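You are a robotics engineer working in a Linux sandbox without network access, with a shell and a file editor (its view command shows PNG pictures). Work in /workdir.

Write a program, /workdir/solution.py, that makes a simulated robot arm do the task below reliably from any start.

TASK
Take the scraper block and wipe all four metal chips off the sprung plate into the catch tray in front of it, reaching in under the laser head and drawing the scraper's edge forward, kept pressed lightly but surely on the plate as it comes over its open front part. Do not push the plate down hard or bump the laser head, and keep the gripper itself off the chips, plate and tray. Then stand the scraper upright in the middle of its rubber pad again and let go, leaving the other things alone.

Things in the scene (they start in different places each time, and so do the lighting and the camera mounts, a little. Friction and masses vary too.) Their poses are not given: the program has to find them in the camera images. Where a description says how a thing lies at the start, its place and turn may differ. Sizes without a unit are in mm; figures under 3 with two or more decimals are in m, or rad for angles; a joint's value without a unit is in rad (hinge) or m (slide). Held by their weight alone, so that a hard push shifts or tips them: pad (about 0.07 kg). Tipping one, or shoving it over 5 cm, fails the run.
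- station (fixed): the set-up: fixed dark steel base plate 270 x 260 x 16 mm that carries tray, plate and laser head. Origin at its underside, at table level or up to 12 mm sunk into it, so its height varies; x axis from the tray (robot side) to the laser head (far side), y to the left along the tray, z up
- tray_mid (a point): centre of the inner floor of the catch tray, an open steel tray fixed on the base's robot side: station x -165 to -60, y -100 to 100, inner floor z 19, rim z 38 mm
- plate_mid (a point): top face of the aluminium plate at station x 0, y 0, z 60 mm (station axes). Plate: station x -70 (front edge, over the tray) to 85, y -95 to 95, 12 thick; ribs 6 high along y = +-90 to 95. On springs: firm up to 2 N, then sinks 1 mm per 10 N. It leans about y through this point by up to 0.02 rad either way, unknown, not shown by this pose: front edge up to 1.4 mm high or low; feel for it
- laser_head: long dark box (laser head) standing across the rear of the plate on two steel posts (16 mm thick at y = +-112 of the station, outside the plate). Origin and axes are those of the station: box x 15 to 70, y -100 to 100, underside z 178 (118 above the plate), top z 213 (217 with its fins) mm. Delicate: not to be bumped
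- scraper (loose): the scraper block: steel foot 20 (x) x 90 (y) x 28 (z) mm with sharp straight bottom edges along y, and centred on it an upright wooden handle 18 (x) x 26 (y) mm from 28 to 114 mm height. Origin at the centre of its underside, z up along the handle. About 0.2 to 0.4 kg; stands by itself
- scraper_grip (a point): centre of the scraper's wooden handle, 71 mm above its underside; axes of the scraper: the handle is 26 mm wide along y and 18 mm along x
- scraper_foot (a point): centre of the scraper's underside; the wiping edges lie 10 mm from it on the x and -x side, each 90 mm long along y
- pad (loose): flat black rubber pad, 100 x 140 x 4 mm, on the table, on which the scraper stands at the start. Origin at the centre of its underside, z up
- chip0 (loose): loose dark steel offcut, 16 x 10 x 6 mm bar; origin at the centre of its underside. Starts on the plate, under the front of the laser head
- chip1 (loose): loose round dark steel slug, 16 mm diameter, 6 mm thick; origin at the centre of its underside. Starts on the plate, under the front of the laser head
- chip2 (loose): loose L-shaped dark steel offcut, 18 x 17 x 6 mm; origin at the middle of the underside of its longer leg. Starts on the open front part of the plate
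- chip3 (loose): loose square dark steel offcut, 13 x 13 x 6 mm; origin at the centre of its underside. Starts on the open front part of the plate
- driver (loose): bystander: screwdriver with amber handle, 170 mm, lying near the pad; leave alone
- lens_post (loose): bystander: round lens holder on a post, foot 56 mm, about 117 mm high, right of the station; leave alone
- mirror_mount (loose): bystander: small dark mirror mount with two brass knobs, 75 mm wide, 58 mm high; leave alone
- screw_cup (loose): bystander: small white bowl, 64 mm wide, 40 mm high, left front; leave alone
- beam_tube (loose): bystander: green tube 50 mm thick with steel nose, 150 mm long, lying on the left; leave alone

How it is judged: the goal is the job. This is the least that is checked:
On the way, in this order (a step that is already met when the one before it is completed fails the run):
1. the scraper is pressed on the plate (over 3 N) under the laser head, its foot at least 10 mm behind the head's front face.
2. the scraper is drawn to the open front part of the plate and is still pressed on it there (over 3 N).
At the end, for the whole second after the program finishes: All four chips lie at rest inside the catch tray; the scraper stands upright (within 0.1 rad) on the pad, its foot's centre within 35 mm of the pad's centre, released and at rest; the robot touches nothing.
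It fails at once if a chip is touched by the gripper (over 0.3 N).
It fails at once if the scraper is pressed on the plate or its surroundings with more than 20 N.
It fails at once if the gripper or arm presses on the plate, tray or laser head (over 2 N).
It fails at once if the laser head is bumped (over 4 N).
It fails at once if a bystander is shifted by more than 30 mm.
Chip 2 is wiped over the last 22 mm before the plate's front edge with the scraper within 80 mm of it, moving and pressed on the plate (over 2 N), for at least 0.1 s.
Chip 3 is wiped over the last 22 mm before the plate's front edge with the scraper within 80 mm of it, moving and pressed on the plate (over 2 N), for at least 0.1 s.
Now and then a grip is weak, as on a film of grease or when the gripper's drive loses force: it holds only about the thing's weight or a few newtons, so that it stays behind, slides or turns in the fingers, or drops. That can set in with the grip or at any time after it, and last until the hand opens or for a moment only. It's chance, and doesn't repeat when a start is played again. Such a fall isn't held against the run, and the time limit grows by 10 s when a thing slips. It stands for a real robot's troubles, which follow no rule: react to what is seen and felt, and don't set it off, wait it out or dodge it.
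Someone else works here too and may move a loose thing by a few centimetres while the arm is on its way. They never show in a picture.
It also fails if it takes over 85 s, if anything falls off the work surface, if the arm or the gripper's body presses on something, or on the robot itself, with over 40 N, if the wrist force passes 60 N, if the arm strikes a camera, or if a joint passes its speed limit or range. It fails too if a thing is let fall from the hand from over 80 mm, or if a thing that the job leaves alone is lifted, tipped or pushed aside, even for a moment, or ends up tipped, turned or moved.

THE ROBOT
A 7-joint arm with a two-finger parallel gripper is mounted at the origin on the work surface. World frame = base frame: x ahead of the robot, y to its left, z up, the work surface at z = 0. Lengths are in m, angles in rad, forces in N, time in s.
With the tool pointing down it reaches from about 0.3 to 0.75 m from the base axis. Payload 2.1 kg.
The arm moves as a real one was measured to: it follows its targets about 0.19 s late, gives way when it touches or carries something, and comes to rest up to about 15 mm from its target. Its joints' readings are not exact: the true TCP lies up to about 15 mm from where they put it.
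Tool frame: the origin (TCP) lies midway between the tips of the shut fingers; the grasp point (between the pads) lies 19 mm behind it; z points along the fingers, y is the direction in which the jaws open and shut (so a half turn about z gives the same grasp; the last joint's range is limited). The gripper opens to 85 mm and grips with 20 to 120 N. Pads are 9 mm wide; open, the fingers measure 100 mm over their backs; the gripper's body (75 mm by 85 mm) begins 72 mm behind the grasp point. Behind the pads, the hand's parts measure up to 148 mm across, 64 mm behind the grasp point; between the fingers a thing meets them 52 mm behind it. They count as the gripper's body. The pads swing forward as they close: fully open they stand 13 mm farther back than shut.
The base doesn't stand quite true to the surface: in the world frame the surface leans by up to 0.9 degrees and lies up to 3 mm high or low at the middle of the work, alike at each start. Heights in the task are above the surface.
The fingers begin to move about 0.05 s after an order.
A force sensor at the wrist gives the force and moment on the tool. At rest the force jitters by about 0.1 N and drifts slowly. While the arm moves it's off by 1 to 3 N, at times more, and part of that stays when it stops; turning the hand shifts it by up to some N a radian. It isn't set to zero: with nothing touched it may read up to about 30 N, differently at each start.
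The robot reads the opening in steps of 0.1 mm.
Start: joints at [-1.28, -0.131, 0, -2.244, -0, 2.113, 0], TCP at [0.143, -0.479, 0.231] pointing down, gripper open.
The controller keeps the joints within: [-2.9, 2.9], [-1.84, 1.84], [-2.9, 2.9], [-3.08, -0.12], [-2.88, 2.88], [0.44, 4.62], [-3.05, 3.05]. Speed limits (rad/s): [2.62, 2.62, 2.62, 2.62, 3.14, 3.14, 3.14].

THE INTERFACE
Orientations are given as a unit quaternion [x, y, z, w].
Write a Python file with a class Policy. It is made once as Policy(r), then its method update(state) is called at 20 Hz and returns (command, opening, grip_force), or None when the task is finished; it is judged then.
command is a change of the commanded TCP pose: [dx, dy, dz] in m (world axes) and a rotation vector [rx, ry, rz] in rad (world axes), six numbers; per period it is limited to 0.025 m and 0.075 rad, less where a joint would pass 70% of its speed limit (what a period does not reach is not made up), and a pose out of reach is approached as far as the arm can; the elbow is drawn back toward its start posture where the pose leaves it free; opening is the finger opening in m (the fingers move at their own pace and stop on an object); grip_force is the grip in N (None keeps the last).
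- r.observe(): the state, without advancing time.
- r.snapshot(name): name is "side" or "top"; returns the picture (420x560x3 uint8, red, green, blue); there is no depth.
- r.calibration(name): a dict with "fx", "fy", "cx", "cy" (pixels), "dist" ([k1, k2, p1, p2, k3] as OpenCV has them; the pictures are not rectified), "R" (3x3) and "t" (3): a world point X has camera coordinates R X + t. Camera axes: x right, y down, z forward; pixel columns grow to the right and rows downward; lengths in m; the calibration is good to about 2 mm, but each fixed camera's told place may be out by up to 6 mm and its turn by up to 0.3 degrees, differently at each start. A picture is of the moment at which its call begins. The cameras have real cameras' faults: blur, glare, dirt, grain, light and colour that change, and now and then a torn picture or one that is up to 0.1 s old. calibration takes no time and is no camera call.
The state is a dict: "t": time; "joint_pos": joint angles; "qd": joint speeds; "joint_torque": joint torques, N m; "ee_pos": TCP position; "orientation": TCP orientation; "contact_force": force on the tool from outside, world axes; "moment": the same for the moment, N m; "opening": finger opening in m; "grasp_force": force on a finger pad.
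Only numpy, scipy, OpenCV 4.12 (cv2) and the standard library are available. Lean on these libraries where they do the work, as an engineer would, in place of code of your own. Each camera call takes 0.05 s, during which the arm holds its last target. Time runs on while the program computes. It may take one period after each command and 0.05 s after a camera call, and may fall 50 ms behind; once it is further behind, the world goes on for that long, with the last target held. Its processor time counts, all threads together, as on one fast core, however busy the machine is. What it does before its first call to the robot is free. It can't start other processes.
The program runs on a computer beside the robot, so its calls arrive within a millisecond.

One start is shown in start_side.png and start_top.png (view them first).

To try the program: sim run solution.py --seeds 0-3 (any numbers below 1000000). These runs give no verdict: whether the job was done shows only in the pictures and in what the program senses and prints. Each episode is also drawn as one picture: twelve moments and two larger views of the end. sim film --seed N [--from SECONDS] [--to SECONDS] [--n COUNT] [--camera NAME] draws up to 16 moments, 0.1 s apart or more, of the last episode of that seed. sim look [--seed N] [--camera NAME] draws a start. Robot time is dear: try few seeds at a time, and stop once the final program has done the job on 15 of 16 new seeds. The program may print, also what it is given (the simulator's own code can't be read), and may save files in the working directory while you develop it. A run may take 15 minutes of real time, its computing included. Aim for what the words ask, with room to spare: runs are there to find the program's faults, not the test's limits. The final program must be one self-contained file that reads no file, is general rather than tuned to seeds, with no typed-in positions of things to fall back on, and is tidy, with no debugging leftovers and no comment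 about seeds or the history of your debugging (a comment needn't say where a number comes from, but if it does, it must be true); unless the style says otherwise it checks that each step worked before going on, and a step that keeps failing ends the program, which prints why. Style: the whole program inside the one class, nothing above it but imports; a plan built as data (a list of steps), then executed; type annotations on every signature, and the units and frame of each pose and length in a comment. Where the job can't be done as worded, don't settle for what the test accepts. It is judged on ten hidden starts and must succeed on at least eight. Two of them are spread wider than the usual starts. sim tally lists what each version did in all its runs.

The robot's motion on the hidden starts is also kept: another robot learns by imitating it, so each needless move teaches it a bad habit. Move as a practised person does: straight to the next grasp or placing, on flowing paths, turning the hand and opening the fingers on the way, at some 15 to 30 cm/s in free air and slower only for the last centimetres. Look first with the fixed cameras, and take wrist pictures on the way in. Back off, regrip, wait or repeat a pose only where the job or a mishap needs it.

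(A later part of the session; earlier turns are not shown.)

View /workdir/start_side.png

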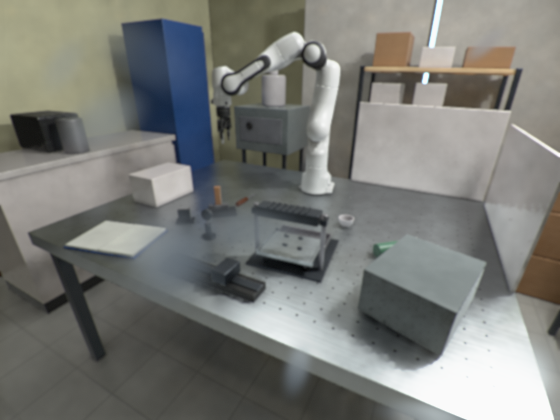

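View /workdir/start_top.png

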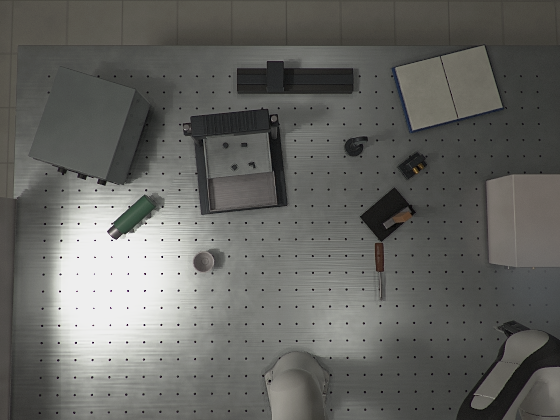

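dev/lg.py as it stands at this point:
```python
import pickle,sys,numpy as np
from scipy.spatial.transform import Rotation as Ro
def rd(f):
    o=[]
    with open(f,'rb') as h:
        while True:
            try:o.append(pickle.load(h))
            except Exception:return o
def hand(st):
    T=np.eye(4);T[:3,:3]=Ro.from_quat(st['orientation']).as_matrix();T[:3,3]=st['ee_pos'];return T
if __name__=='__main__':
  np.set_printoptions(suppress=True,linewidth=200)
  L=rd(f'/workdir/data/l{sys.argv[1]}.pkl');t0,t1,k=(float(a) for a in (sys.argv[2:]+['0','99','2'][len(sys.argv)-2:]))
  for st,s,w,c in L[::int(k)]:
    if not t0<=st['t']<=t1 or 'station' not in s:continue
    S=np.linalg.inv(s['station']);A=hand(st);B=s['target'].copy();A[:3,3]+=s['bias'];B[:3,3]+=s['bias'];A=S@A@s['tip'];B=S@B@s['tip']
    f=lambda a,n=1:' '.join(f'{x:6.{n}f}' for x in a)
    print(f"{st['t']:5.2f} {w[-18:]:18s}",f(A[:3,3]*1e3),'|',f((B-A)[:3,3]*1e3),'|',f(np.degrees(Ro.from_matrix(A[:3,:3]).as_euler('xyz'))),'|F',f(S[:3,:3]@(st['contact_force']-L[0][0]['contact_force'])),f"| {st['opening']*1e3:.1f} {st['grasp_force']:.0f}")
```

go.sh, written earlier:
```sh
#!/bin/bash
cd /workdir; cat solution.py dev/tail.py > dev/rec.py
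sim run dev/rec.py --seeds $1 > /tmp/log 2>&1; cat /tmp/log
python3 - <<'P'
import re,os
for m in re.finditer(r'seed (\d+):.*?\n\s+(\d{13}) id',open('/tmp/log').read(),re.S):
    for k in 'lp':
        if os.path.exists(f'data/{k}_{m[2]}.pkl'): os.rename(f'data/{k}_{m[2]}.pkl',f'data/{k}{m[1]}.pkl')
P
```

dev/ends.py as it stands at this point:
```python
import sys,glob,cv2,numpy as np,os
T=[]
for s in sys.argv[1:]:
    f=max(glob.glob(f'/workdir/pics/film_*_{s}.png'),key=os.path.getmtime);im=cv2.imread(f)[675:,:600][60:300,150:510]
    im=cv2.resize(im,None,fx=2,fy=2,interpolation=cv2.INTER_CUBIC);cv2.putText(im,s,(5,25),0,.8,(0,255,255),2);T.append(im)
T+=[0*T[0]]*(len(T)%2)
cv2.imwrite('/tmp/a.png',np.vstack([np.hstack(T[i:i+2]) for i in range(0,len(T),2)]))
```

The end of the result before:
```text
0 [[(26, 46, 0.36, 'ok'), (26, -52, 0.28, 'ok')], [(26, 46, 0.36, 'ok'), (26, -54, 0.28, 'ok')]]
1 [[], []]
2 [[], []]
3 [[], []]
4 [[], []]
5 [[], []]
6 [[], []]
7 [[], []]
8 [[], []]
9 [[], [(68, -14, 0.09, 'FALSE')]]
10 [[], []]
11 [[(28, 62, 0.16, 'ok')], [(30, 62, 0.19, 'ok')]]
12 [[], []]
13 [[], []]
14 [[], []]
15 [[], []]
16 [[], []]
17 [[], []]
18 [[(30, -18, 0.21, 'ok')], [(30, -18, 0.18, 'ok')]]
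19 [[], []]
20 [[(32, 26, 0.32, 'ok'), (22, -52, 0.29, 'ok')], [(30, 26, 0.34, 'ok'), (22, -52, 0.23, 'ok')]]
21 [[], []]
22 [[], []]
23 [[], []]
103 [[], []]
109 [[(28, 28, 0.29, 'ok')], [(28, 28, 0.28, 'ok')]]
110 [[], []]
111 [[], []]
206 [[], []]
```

```bash
cd /workdir; bash dev/go.sh 206 | grep -v -e " id" -e drawn; cp $(ls -t pics/film_*_206.png | head -1) /tmp/f1.png; (cd dev; python3 lg.py 206 11.3 13 3); (cat solution.py dev/tail.py; cat <<'E'

_Rb = Policy
class Policy(_Rb):
    def find_held(s,*a):
        super().find_held(*a); s.bias=s.bias+(0,0,.0135)
E
) > dev/rec.py; bash dev/go2.sh 206 | grep -v -e " id" -e drawn; cp $(ls -t pics/film_*_206.png | head -1) /tmp/f2.png; python3 - <<'E'
import cv2,numpy as np,sys
sys.path.insert(0,'dev');from lg import *
last=None
for st,s,w,c in rd('data/l206.pkl'):
    k=s['chips'].round(3).tolist()
    if k!=last:print(round(st['t'],1),w,k);last=k
T=[]
for f in('/tmp/f1.png','/tmp/f2.png'):
    im=cv2.imread(f)[675:];T.append(np.hstack([cv2.resize(im[160:280,200:320],(420,420),interpolation=2),cv2.resize(im[170:290,850:970],(420,420),interpolation=2)]))
cv2.imwrite('/tmp/a.png',np.vstack(T))
E
```

View /tmp/a.png

```text
seed 206: ran (27.77 s, 0.82 s of it while the program computed)
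  peaks (forces smoothed over 0.04 s; joint_speed as a share of its limit): {'wrist_N': 6.27, 'joint_speed': 0.49}
  printed:
    Done: the plate is clear and the scraper stands on its pad.
1 run
11.32 wipe/stroke/glide     9.7  -38.4   91.3 |   27.4    3.0   -4.4 |    0.1  -47.0   -0.3 |F    1.3   -0.7   -4.4 | 15.6 107
11.47 wipe/stroke/glide    28.4  -37.7   84.9 |   15.5    2.6    1.2 |    0.0  -47.7   -0.2 |F    0.3    0.5   -3.4 | 15.6 107
11.62 wipe/stroke/settle   40.8  -35.8   81.9 |    3.2    0.8    4.1 |   -0.0  -48.2   -0.1 |F    0.7    0.5   -3.7 | 15.6 108
11.78 wipe/stroke          44.7  -34.9   81.7 |   -0.7   -0.1   -1.6 |   -0.1  -48.4   -0.0 |F    0.9    0.3   -3.2 | 15.6 108
11.93 wipe/stroke          45.2  -35.3   81.4 |   -1.2    0.3   -7.1 |   -0.2  -48.6    0.0 |F    0.2    0.2   -2.8 | 15.6 107
12.07 wipe/stroke          44.6  -36.7   77.7 |   -0.6    1.7   -9.2 |   -0.6  -48.6    0.1 |F    0.3   -0.0   -3.2 | 15.6 107
12.22 wipe/stroke          42.5  -38.2   70.7 |    1.5    3.2   -7.8 |   -1.0  -48.3    0.4 |F   -0.1    0.8   -3.0 | 15.6 107
12.38 wipe/stroke          42.9  -36.7   66.4 |    1.1    1.7   -8.3 |   -0.6  -48.5    0.2 |F    0.3    0.2   -0.6 | 15.6 108
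12.53 wipe/stroke          46.1  -35.2   65.8 |   -2.1    0.2  -11.3 |    0.0  -49.1   -0.2 |F   -0.4   -0.1    1.0 | 15.6 108
12.68 wipe/stroke          47.9  -35.1   65.6 |   -3.9    0.1  -13.9 |    0.0  -49.3   -0.1 |F   -0.5    0.2    1.8 | 15.6 108
12.82 wipe/stroke          48.0  -35.1   65.5 |   -7.6    0.1  -16.0 |   -0.1  -49.3   -0.1 |F   -0.6    0.2    2.5 | 15.6 108
12.97 wipe/stroke          48.1  -35.0   65.4 |  -16.1    0.0  -17.6 |   -0.0  -49.3   -0.2 |F   -0.6    0.3    3.2 | 15.6 108
seed 206: ran (27.2 s, 0.75 s of it while the program computed)
  peaks (forces smoothed over 0.04 s; joint_speed as a share of its limit): {'wrist_N': 7.04, 'joint_speed': 0.5}
  printed:
    Done: the plate is clear and the scraper stands on its pad.
1 run
0.0 survey [[0.022, 0.042], [-0.034, -0.012], [-0.04, 0.05], [0.022, -0.058]]
9.8 wipe/stroke/glide [[-0.034, -0.014], [0.022, -0.058], [0.022, 0.042], [-0.04, 0.05]]
14.4 wipe/glide [[0.022, 0.042], [-0.04, 0.05]]
20.0 wipe/glide []
```

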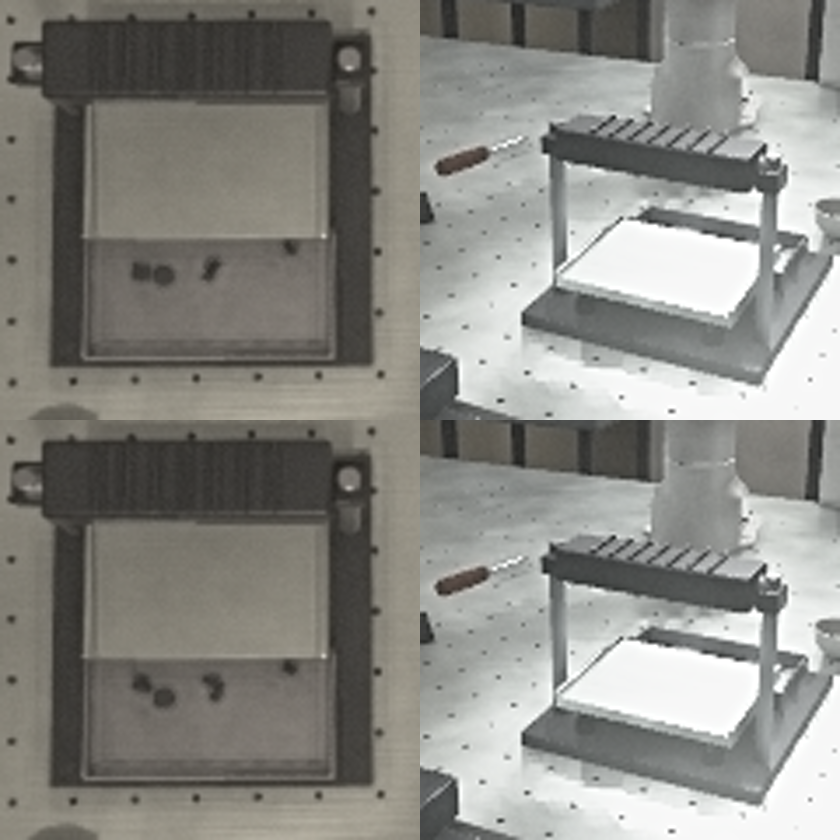

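```bash
cd /workdir; sed -i 's/(0,0,.0135)/(0,0,.0175)/' dev/rec.py; bash dev/go2.sh 206 | grep -v -e " id" -e drawn; python3 - <<'E'
import cv2,numpy as np,sys,glob,os
sys.path.insert(0,'dev');from lg import *
last=None
for st,s,w,c in rd('data/l206.pkl'):
    k=s['chips'].round(3).tolist()
    if k!=last:print(round(st['t'],1),w,k);last=k
im=cv2.imread(max(glob.glob('pics/film_*_206.png'),key=os.path.getmtime))[675:]
cv2.imwrite('/tmp/a.png',np.hstack([cv2.resize(im[160:280,200:320],(420,420),interpolation=2),cv2.resize(im[170:290,850:970],(420,420),interpolation=2)]))
E
cd dev; python3 lg.py 206 20 26 5
```

View /tmp/a.png

```text
seed 206: ran (56.72 s, 1.12 s of it while the program computed)
  peaks (forces smoothed over 0.04 s; joint_speed as a share of its limit): {'wrist_N': 7.36, 'joint_speed': 0.45}
  printed:
    11.9 s, wipe: something is in the way
    33.4 s, wipe: a chip lies too far under the laser head
    41.0 s, carry to the plate: a chip lies too far under the laser head
    45.8 s, carry to the plate: a chip lies too far under the laser head
    50.5 s, carry to the plate: a chip lies too far under the laser head
    55.4 s, carry to the plate: a chip lies too far under the laser head
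    Giving up: 'carry to the plate' keeps failing.
1 run
0.0 survey [[0.022, 0.042], [-0.034, -0.012], [-0.04, 0.05], [0.022, -0.058]]
9.7 wipe/stroke/glide [[-0.034, -0.012], [0.022, -0.058], [0.022, 0.042], [-0.04, 0.05]]
22.2 wipe/stroke/glide [[0.022, 0.042], [-0.04, 0.05], [0.036, -0.054]]
27.0 wipe/glide [[0.022, 0.042], [-0.04, 0.05]]
32.5 wipe/glide []
33.1 put_back/bring/glide [[0.068, -0.054]]
20.11 carry               -70.0 -444.3   78.7 |   -5.2   38.8   11.8 |   -1.2   -1.8   18.4 |F    0.7   -0.0   -1.9 | 15.6 107
20.36 carry               -67.9 -403.2   93.6 |   -5.9   49.7   -2.5 |   -0.5   -5.2   16.4 |F    0.3   -0.8   -2.8 | 15.6 107
20.61 carry               -69.5 -342.0   82.6 |   -2.7   45.4    9.2 |   -0.0  -11.0   14.6 |F   -0.2    1.0   -4.1 | 15.6 107
20.86 carry               -69.3 -286.3   96.1 |   -1.1   58.0   -3.5 |   -0.7  -18.2   11.7 |F   -0.1   -1.1   -1.6 | 15.6 107
21.11 carry               -71.0 -212.7   93.2 |    2.5   50.3    0.3 |   -1.1  -25.8    8.9 |F    1.1   -0.9   -3.1 | 15.6 107
21.36 carry               -74.5 -148.0   88.6 |    7.6   45.3    5.6 |   -1.0  -32.9    5.9 |F    0.8    0.7   -3.4 | 15.6 107
21.61 carry               -71.7  -95.1   94.0 |    6.1   36.5    0.7 |   -1.0  -40.0    3.0 |F    1.5    1.4   -1.7 | 15.6 107
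21.86 carry               -73.7  -53.0   93.7 |    8.7   16.7    1.3 |   -0.6  -44.7    1.2 |F   -1.0    1.1   -3.7 | 15.6 107
22.11 carry/settle        -71.6  -37.9   95.0 |    6.6    2.9   -0.0 |   -0.5  -47.1    0.2 |F    0.1    1.5   -3.7 | 15.6 107
22.90 wipe/stroke/glide   -68.9  -45.0  121.0 |   16.6    3.1   -5.9 |   -1.8  -47.8   -0.2 |F   -0.2    0.3   -3.4 | 15.6 107
23.15 wipe/stroke/glide   -58.6  -41.7  120.2 |   36.0    1.1  -12.9 |   -1.7  -48.9    0.1 |F   -0.7    0.3   -3.5 | 15.6 108
23.40 wipe/stroke/glide   -23.0  -42.8  114.7 |   36.1    3.8  -16.8 |   -1.3  -51.0   -0.1 |F    0.2    0.3   -2.9 | 15.6 108
23.65 wipe/stroke/glide    13.2  -42.1   95.9 |   30.5    4.5   -6.2 |   -1.5  -52.5    0.4 |F    0.4    0.8   -4.0 | 15.6 108
23.90 wipe/stroke/glide    44.7  -39.0   85.6 |   13.2    2.0    0.5 |   -1.0  -54.4    0.5 |F    0.6    0.8   -1.2 | 15.6 108
24.15 wipe/stroke          60.7  -38.3   85.5 |   -2.7    1.3   -3.0 |   -0.5  -55.7    0.3 |F    0.8    0.4   -0.8 | 15.6 108
24.40 wipe/stroke          61.2  -37.8   85.0 |   -3.2    0.8  -10.5 |   -0.6  -55.9    0.4 |F   -0.0    0.2    1.0 | 15.6 108
24.65 wipe/stroke          61.8  -36.9   84.1 |   -4.4   -0.1  -15.0 |    0.0  -56.4   -0.0 |F   -0.8    0.1    3.7 | 15.6 108
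24.90 wipe/stroke          61.9  -36.7   83.7 |  -15.9   -0.3  -17.7 |    0.1  -56.5   -0.0 |F   -0.6   -0.1    4.6 | 15.6 109
25.15 wipe/stroke          57.9  -35.6   82.5 |  -26.9   -1.4  -18.2 |    0.5  -56.9   -0.4 |F    2.0   -0.0    7.0 | 15.6 109
25.40 wipe/stroke          40.3  -35.0   82.0 |  -24.3   -2.0  -17.2 |    0.6  -56.8   -0.3 |F    1.4    1.3    6.8 | 15.6 110
25.65 wipe/stroke          19.6  -35.7   82.2 |  -18.6   -1.3  -17.9 |    0.2  -56.1   -0.0 |F    1.1    0.0    6.2 | 15.6 109
25.90 wipe/stroke           3.6  -36.2   81.9 |  -17.6   -0.8  -17.8 |    0.3  -56.1   -0.2 |F    1.0    0.7    6.9 | 15.6 109
```

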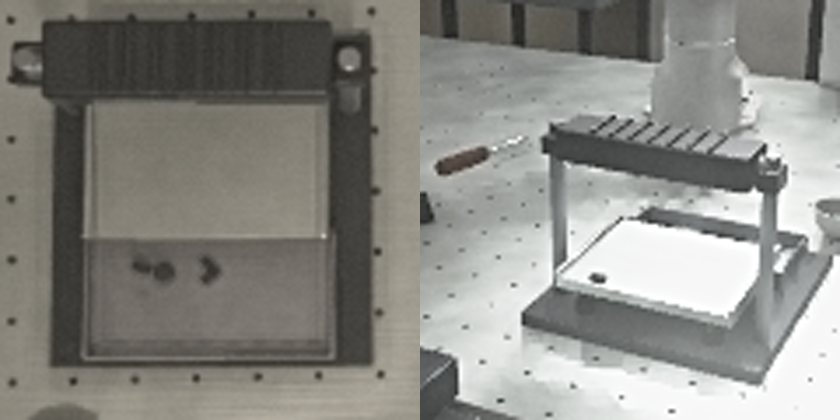

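```bash
cd /workdir; cat > dev/ends.py <<'E'
import sys,glob,cv2,numpy as np,os
T=[]
for s in sys.argv[1:]:
    im=cv2.imread(max(glob.glob(f'/workdir/pics/film_*_{s}.png'),key=os.path.getmtime))[675:]
    a=np.hstack([im[100:300,190:510],im[130:330,790:1010]]);a=cv2.resize(a,None,fx=1.6,fy=1.6,interpolation=cv2.INTER_CUBIC);cv2.putText(a,s,(5,25),0,.8,(0,255,255),2);T.append(a)
cv2.imwrite('/tmp/a.png',np.vstack([np.hstack(T[i:i+2]) for i in range(0,len(T),2)]))
E
awk 'length>120{print NR}' solution.py; sim run solution.py --seeds 300-307 | grep -v -e drawn -e printed; python3 dev/ends.py 30{0..7}
```

View /tmp/a.png

```text
seed 300: ran (27.42 s, 1.23 s of it while the program computed)
  peaks (forces smoothed over 0.04 s; joint_speed as a share of its limit): {'wrist_N': 7.45, 'joint_speed': 0.37}
    4.7 s, carry to the plate: the grip has gone weak
    Done: the plate is clear and the scraper stands on its pad.
seed 301: ran (24.68 s, 0.73 s of it while the program computed)
  peaks (forces smoothed over 0.04 s; joint_speed as a share of its limit): {'wrist_N': 7.18, 'joint_speed': 0.44}
    Done: the plate is clear and the scraper stands on its pad.
seed 302: ran (23.5 s, 0.8 s of it while the program computed)
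  peaks (forces smoothed over 0.04 s; joint_speed as a share of its limit): {'wrist_N': 7.71, 'joint_speed': 0.33}
    Done: the plate is clear and the scraper stands on its pad.
seed 303: ran (26.58 s, 0.73 s of it while the program computed)
  peaks (forces smoothed over 0.04 s; joint_speed as a share of its limit): {'wrist_N': 7.1, 'joint_speed': 0.44}
    Done: the plate is clear and the scraper stands on its pad.
seed 304: ran (29.14 s, 0.84 s of it while the program computed)
  peaks (forces smoothed over 0.04 s; joint_speed as a share of its limit): {'wrist_N': 5.79, 'joint_speed': 0.39}
    6.4 s, carry to the plate: the grip has gone weak
    Done: the plate is clear and the scraper stands on its pad.
seed 305: ran (24.12 s, 0.72 s of it while the program computed)
  peaks (forces smoothed over 0.04 s; joint_speed as a share of its limit): {'wrist_N': 6.72, 'joint_speed': 0.22}
    Done: the plate is clear and the scraper stands on its pad.
seed 306: ran (23.48 s, 0.78 s of it while the program computed)
  peaks (forces smoothed over 0.04 s; joint_speed as a share of its limit): {'wrist_N': 7.39, 'joint_speed': 0.32}
    Done: the plate is clear and the scraper stands on its pad.
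seed 307: ran (25.92 s, 0.77 s of it while the program computed)
  peaks (forces smoothed over 0.04 s; joint_speed as a share of its limit): {'wrist_N': 7.21, 'joint_speed': 0.49}
    Done: the plate is clear and the scraper stands on its pad.
8 run
```

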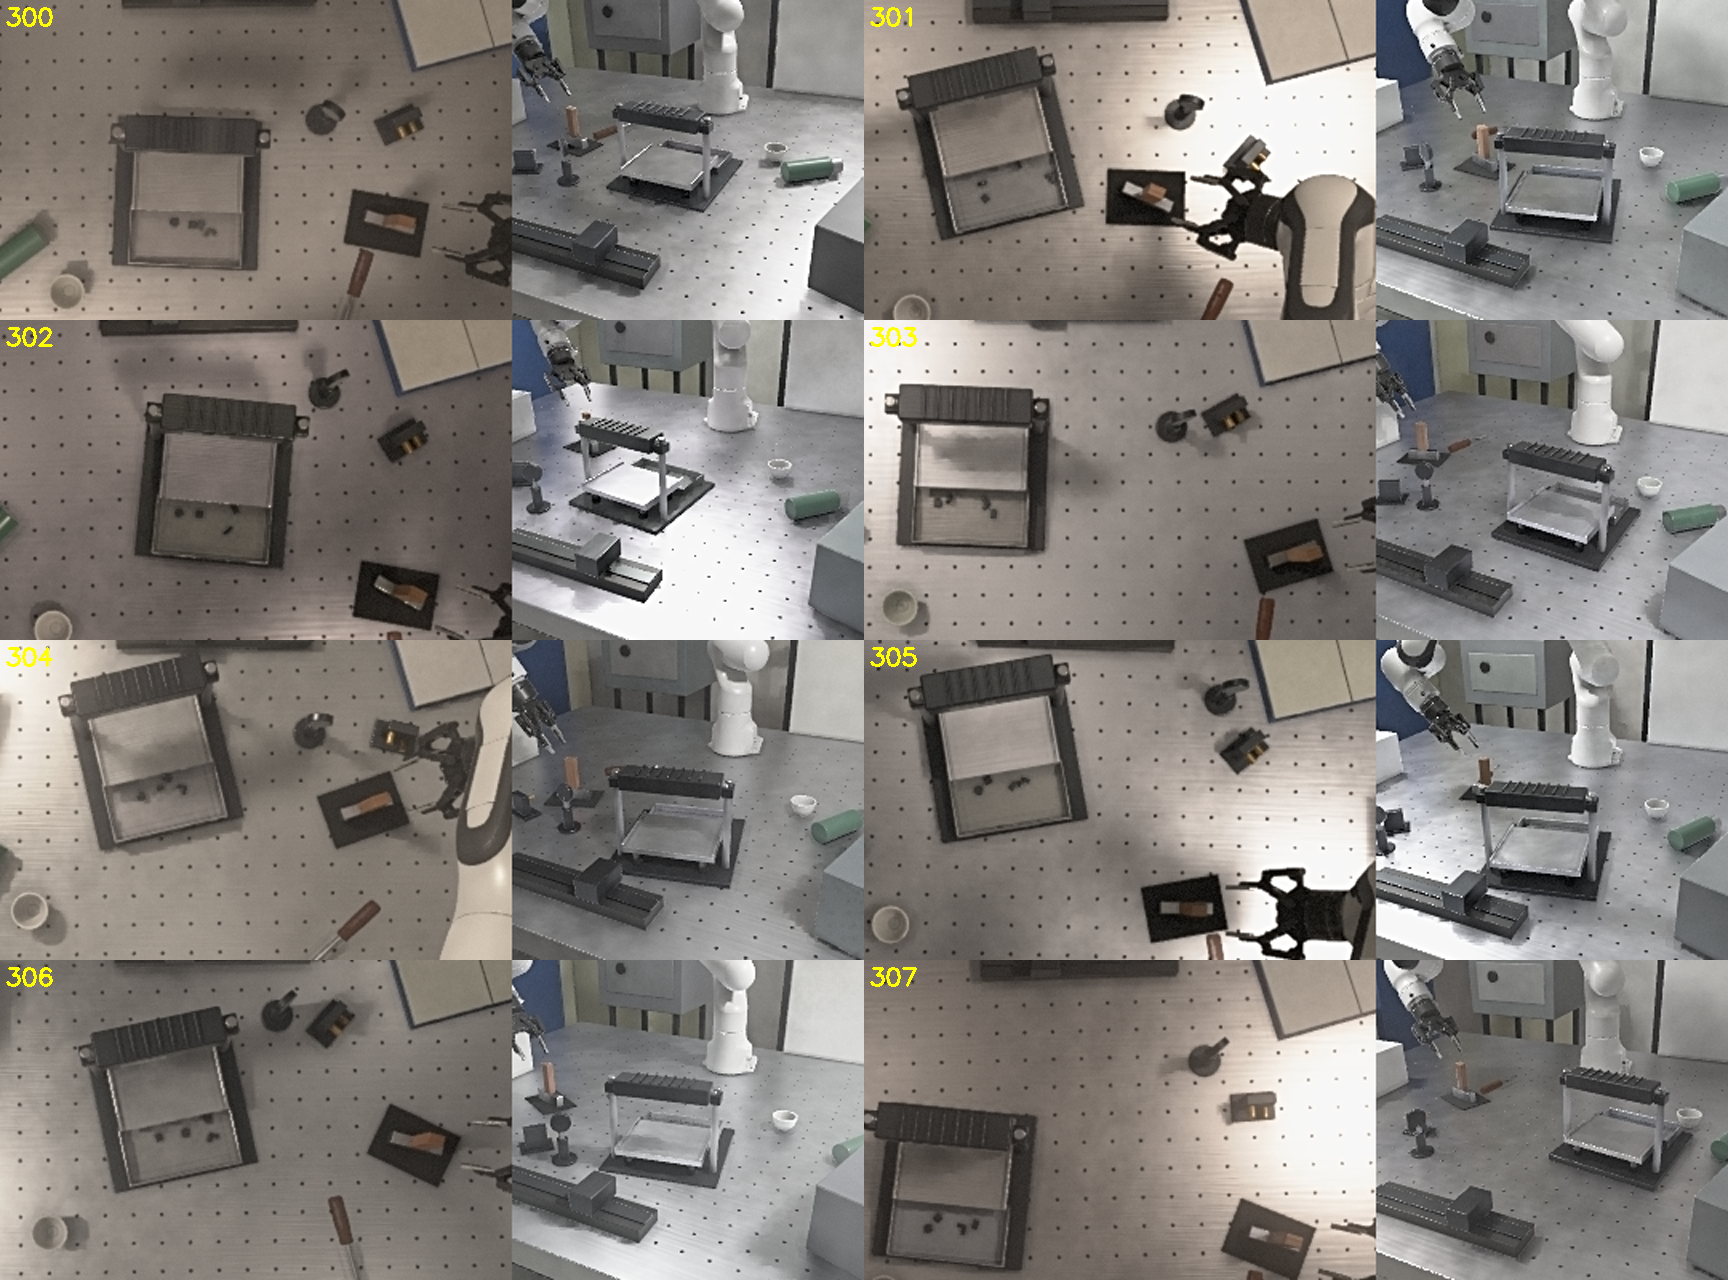

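```bash
cd /workdir; sim run solution.py --seeds 308-315 | grep -v -e drawn -e printed; python3 dev/ends.py 30{8,9} 31{0..5}; sim tally | tail -1
```

View /tmp/a.png

```text
seed 308: ran (19.94 s, 0.79 s of it while the program computed)
  peaks (forces smoothed over 0.04 s; joint_speed as a share of its limit): {'wrist_N': 7.11, 'joint_speed': 0.32}
    Done: the plate is clear and the scraper stands on its pad.
seed 309: ran (18.94 s, 0.74 s of it while the program computed)
  peaks (forces smoothed over 0.04 s; joint_speed as a share of its limit): {'wrist_N': 6.73, 'joint_speed': 0.57}
    Done: the plate is clear and the scraper stands on its pad.
seed 310: ran (24.42 s, 0.82 s of it while the program computed)
  peaks (forces smoothed over 0.04 s; joint_speed as a share of its limit): {'wrist_N': 7.18, 'joint_speed': 0.33}
    Done: the plate is clear and the scraper stands on its pad.
seed 311: ran (28.96 s, 0.81 s of it while the program computed)
  peaks (forces smoothed over 0.04 s; joint_speed as a share of its limit): {'wrist_N': 7.51, 'joint_speed': 0.32}
    4.6 s, carry to the plate: the grip has gone weak
    Done: the plate is clear and the scraper stands on its pad.
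seed 312: ran (25.39 s, 0.79 s of it while the program computed)
  peaks (forces smoothed over 0.04 s; joint_speed as a share of its limit): {'wrist_N': 8.2, 'joint_speed': 0.37}
    Done: the plate is clear and the scraper stands on its pad.
seed 313: ran (24.32 s, 0.62 s of it while the program computed)
  peaks (forces smoothed over 0.04 s; joint_speed as a share of its limit): {'wrist_N': 8.27, 'joint_speed': 0.44}
    Done: the plate is clear and the scraper stands on its pad.
seed 314: ran (22.72 s, 0.82 s of it while the program computed)
  peaks (forces smoothed over 0.04 s; joint_speed as a share of its limit): {'wrist_N': 8.75, 'joint_speed': 0.38}
    Done: the plate is clear and the scraper stands on its pad.
seed 315: ran (26.29 s, 1.34 s of it while the program computed)
  peaks (forces smoothed over 0.04 s; joint_speed as a share of its limit): {'wrist_N': 7.16, 'joint_speed': 0.48}
    Done: the plate is clear and the scraper stands on its pad.
8 run
version 32, solution.py as it stands: 16 runs, on seeds 300-315; peak wrist force 9 N, highest fall 27 mm, largest shift of a thing to be left alone 0 mm
```

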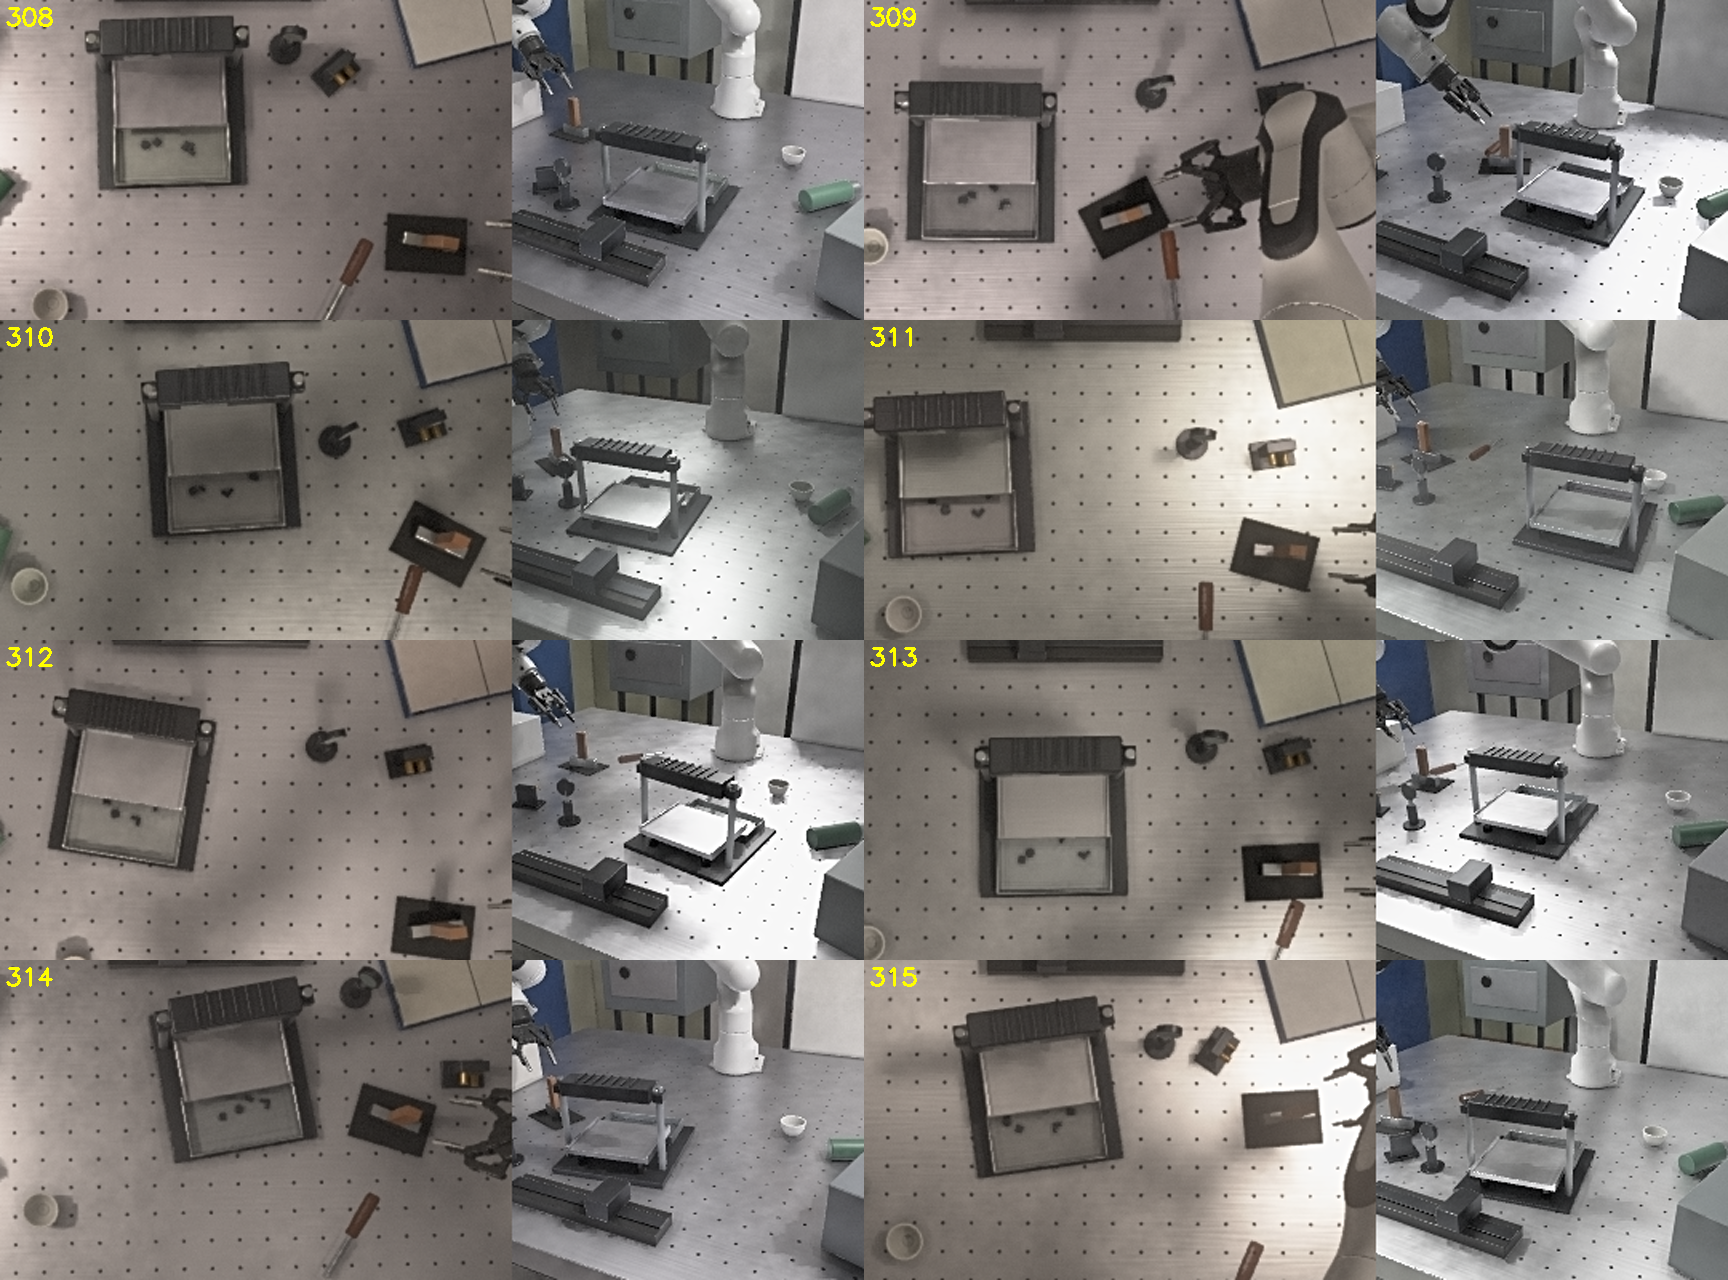

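```bash
cd /workdir; python3 - <<'E'
import cv2,glob,os,numpy as np
T=[]
for s,(x,y) in {300:(188,225),301:(138,188),305:(138,150),308:(172,148),310:(225,175),312:(128,183)}.items():
    im=cv2.imread(max(glob.glob(f'pics/film_*_{s}.png'),key=os.path.getmtime))[675:];x=int(190+x/1.6);y=int(100+y/1.6)
    a=cv2.resize(im[y-30:y+30,x-45:x+45],None,fx=6,fy=6,interpolation=2);a=cv2.convertScaleAbs(a,alpha=150/np.median(a));cv2.putText(a,str(s),(5,25),0,.8,(0,255,255),2);T.append(a)
cv2.imwrite('/tmp/a.png',np.vstack([np.hstack(T[:3]),np.hstack(T[3:])]))
E
python3 - <<'E'
import ast
t=ast.parse(open('/workdir/solution.py').read())
print([type(n).__name__ for n in t.body],[f.name for f in ast.walk(t) if isinstance(f,ast.FunctionDef) and (f.returns is None or any(a.annotation is None and a.arg!='self' for a in f.args.args))])
E
wc -l solution.py; grep -n "print(" solution.py
```

View /tmp/a.png

```text
['Import', 'ImportFrom', 'Import', 'Import', 'ImportFrom', 'ImportFrom', 'ClassDef'] []
941 solution.py
110:                print("Done: the plate is clear and the scraper stands on its pad.")
114:                print(f"{self.state['t']:.1f} s, {step.name}: {mishap}")
116:                    print(f"Giving up: '{step.name}' keeps failing.")
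```

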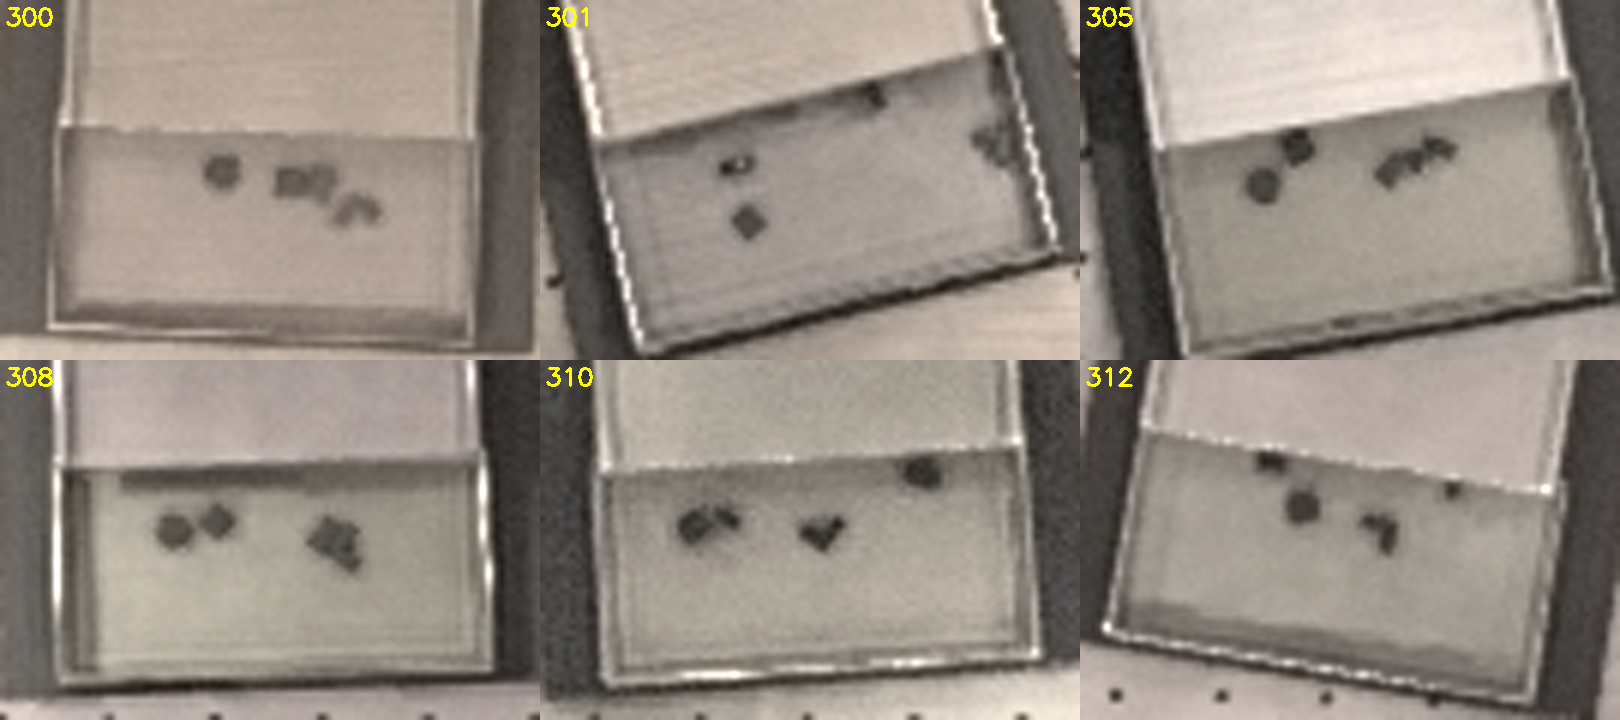

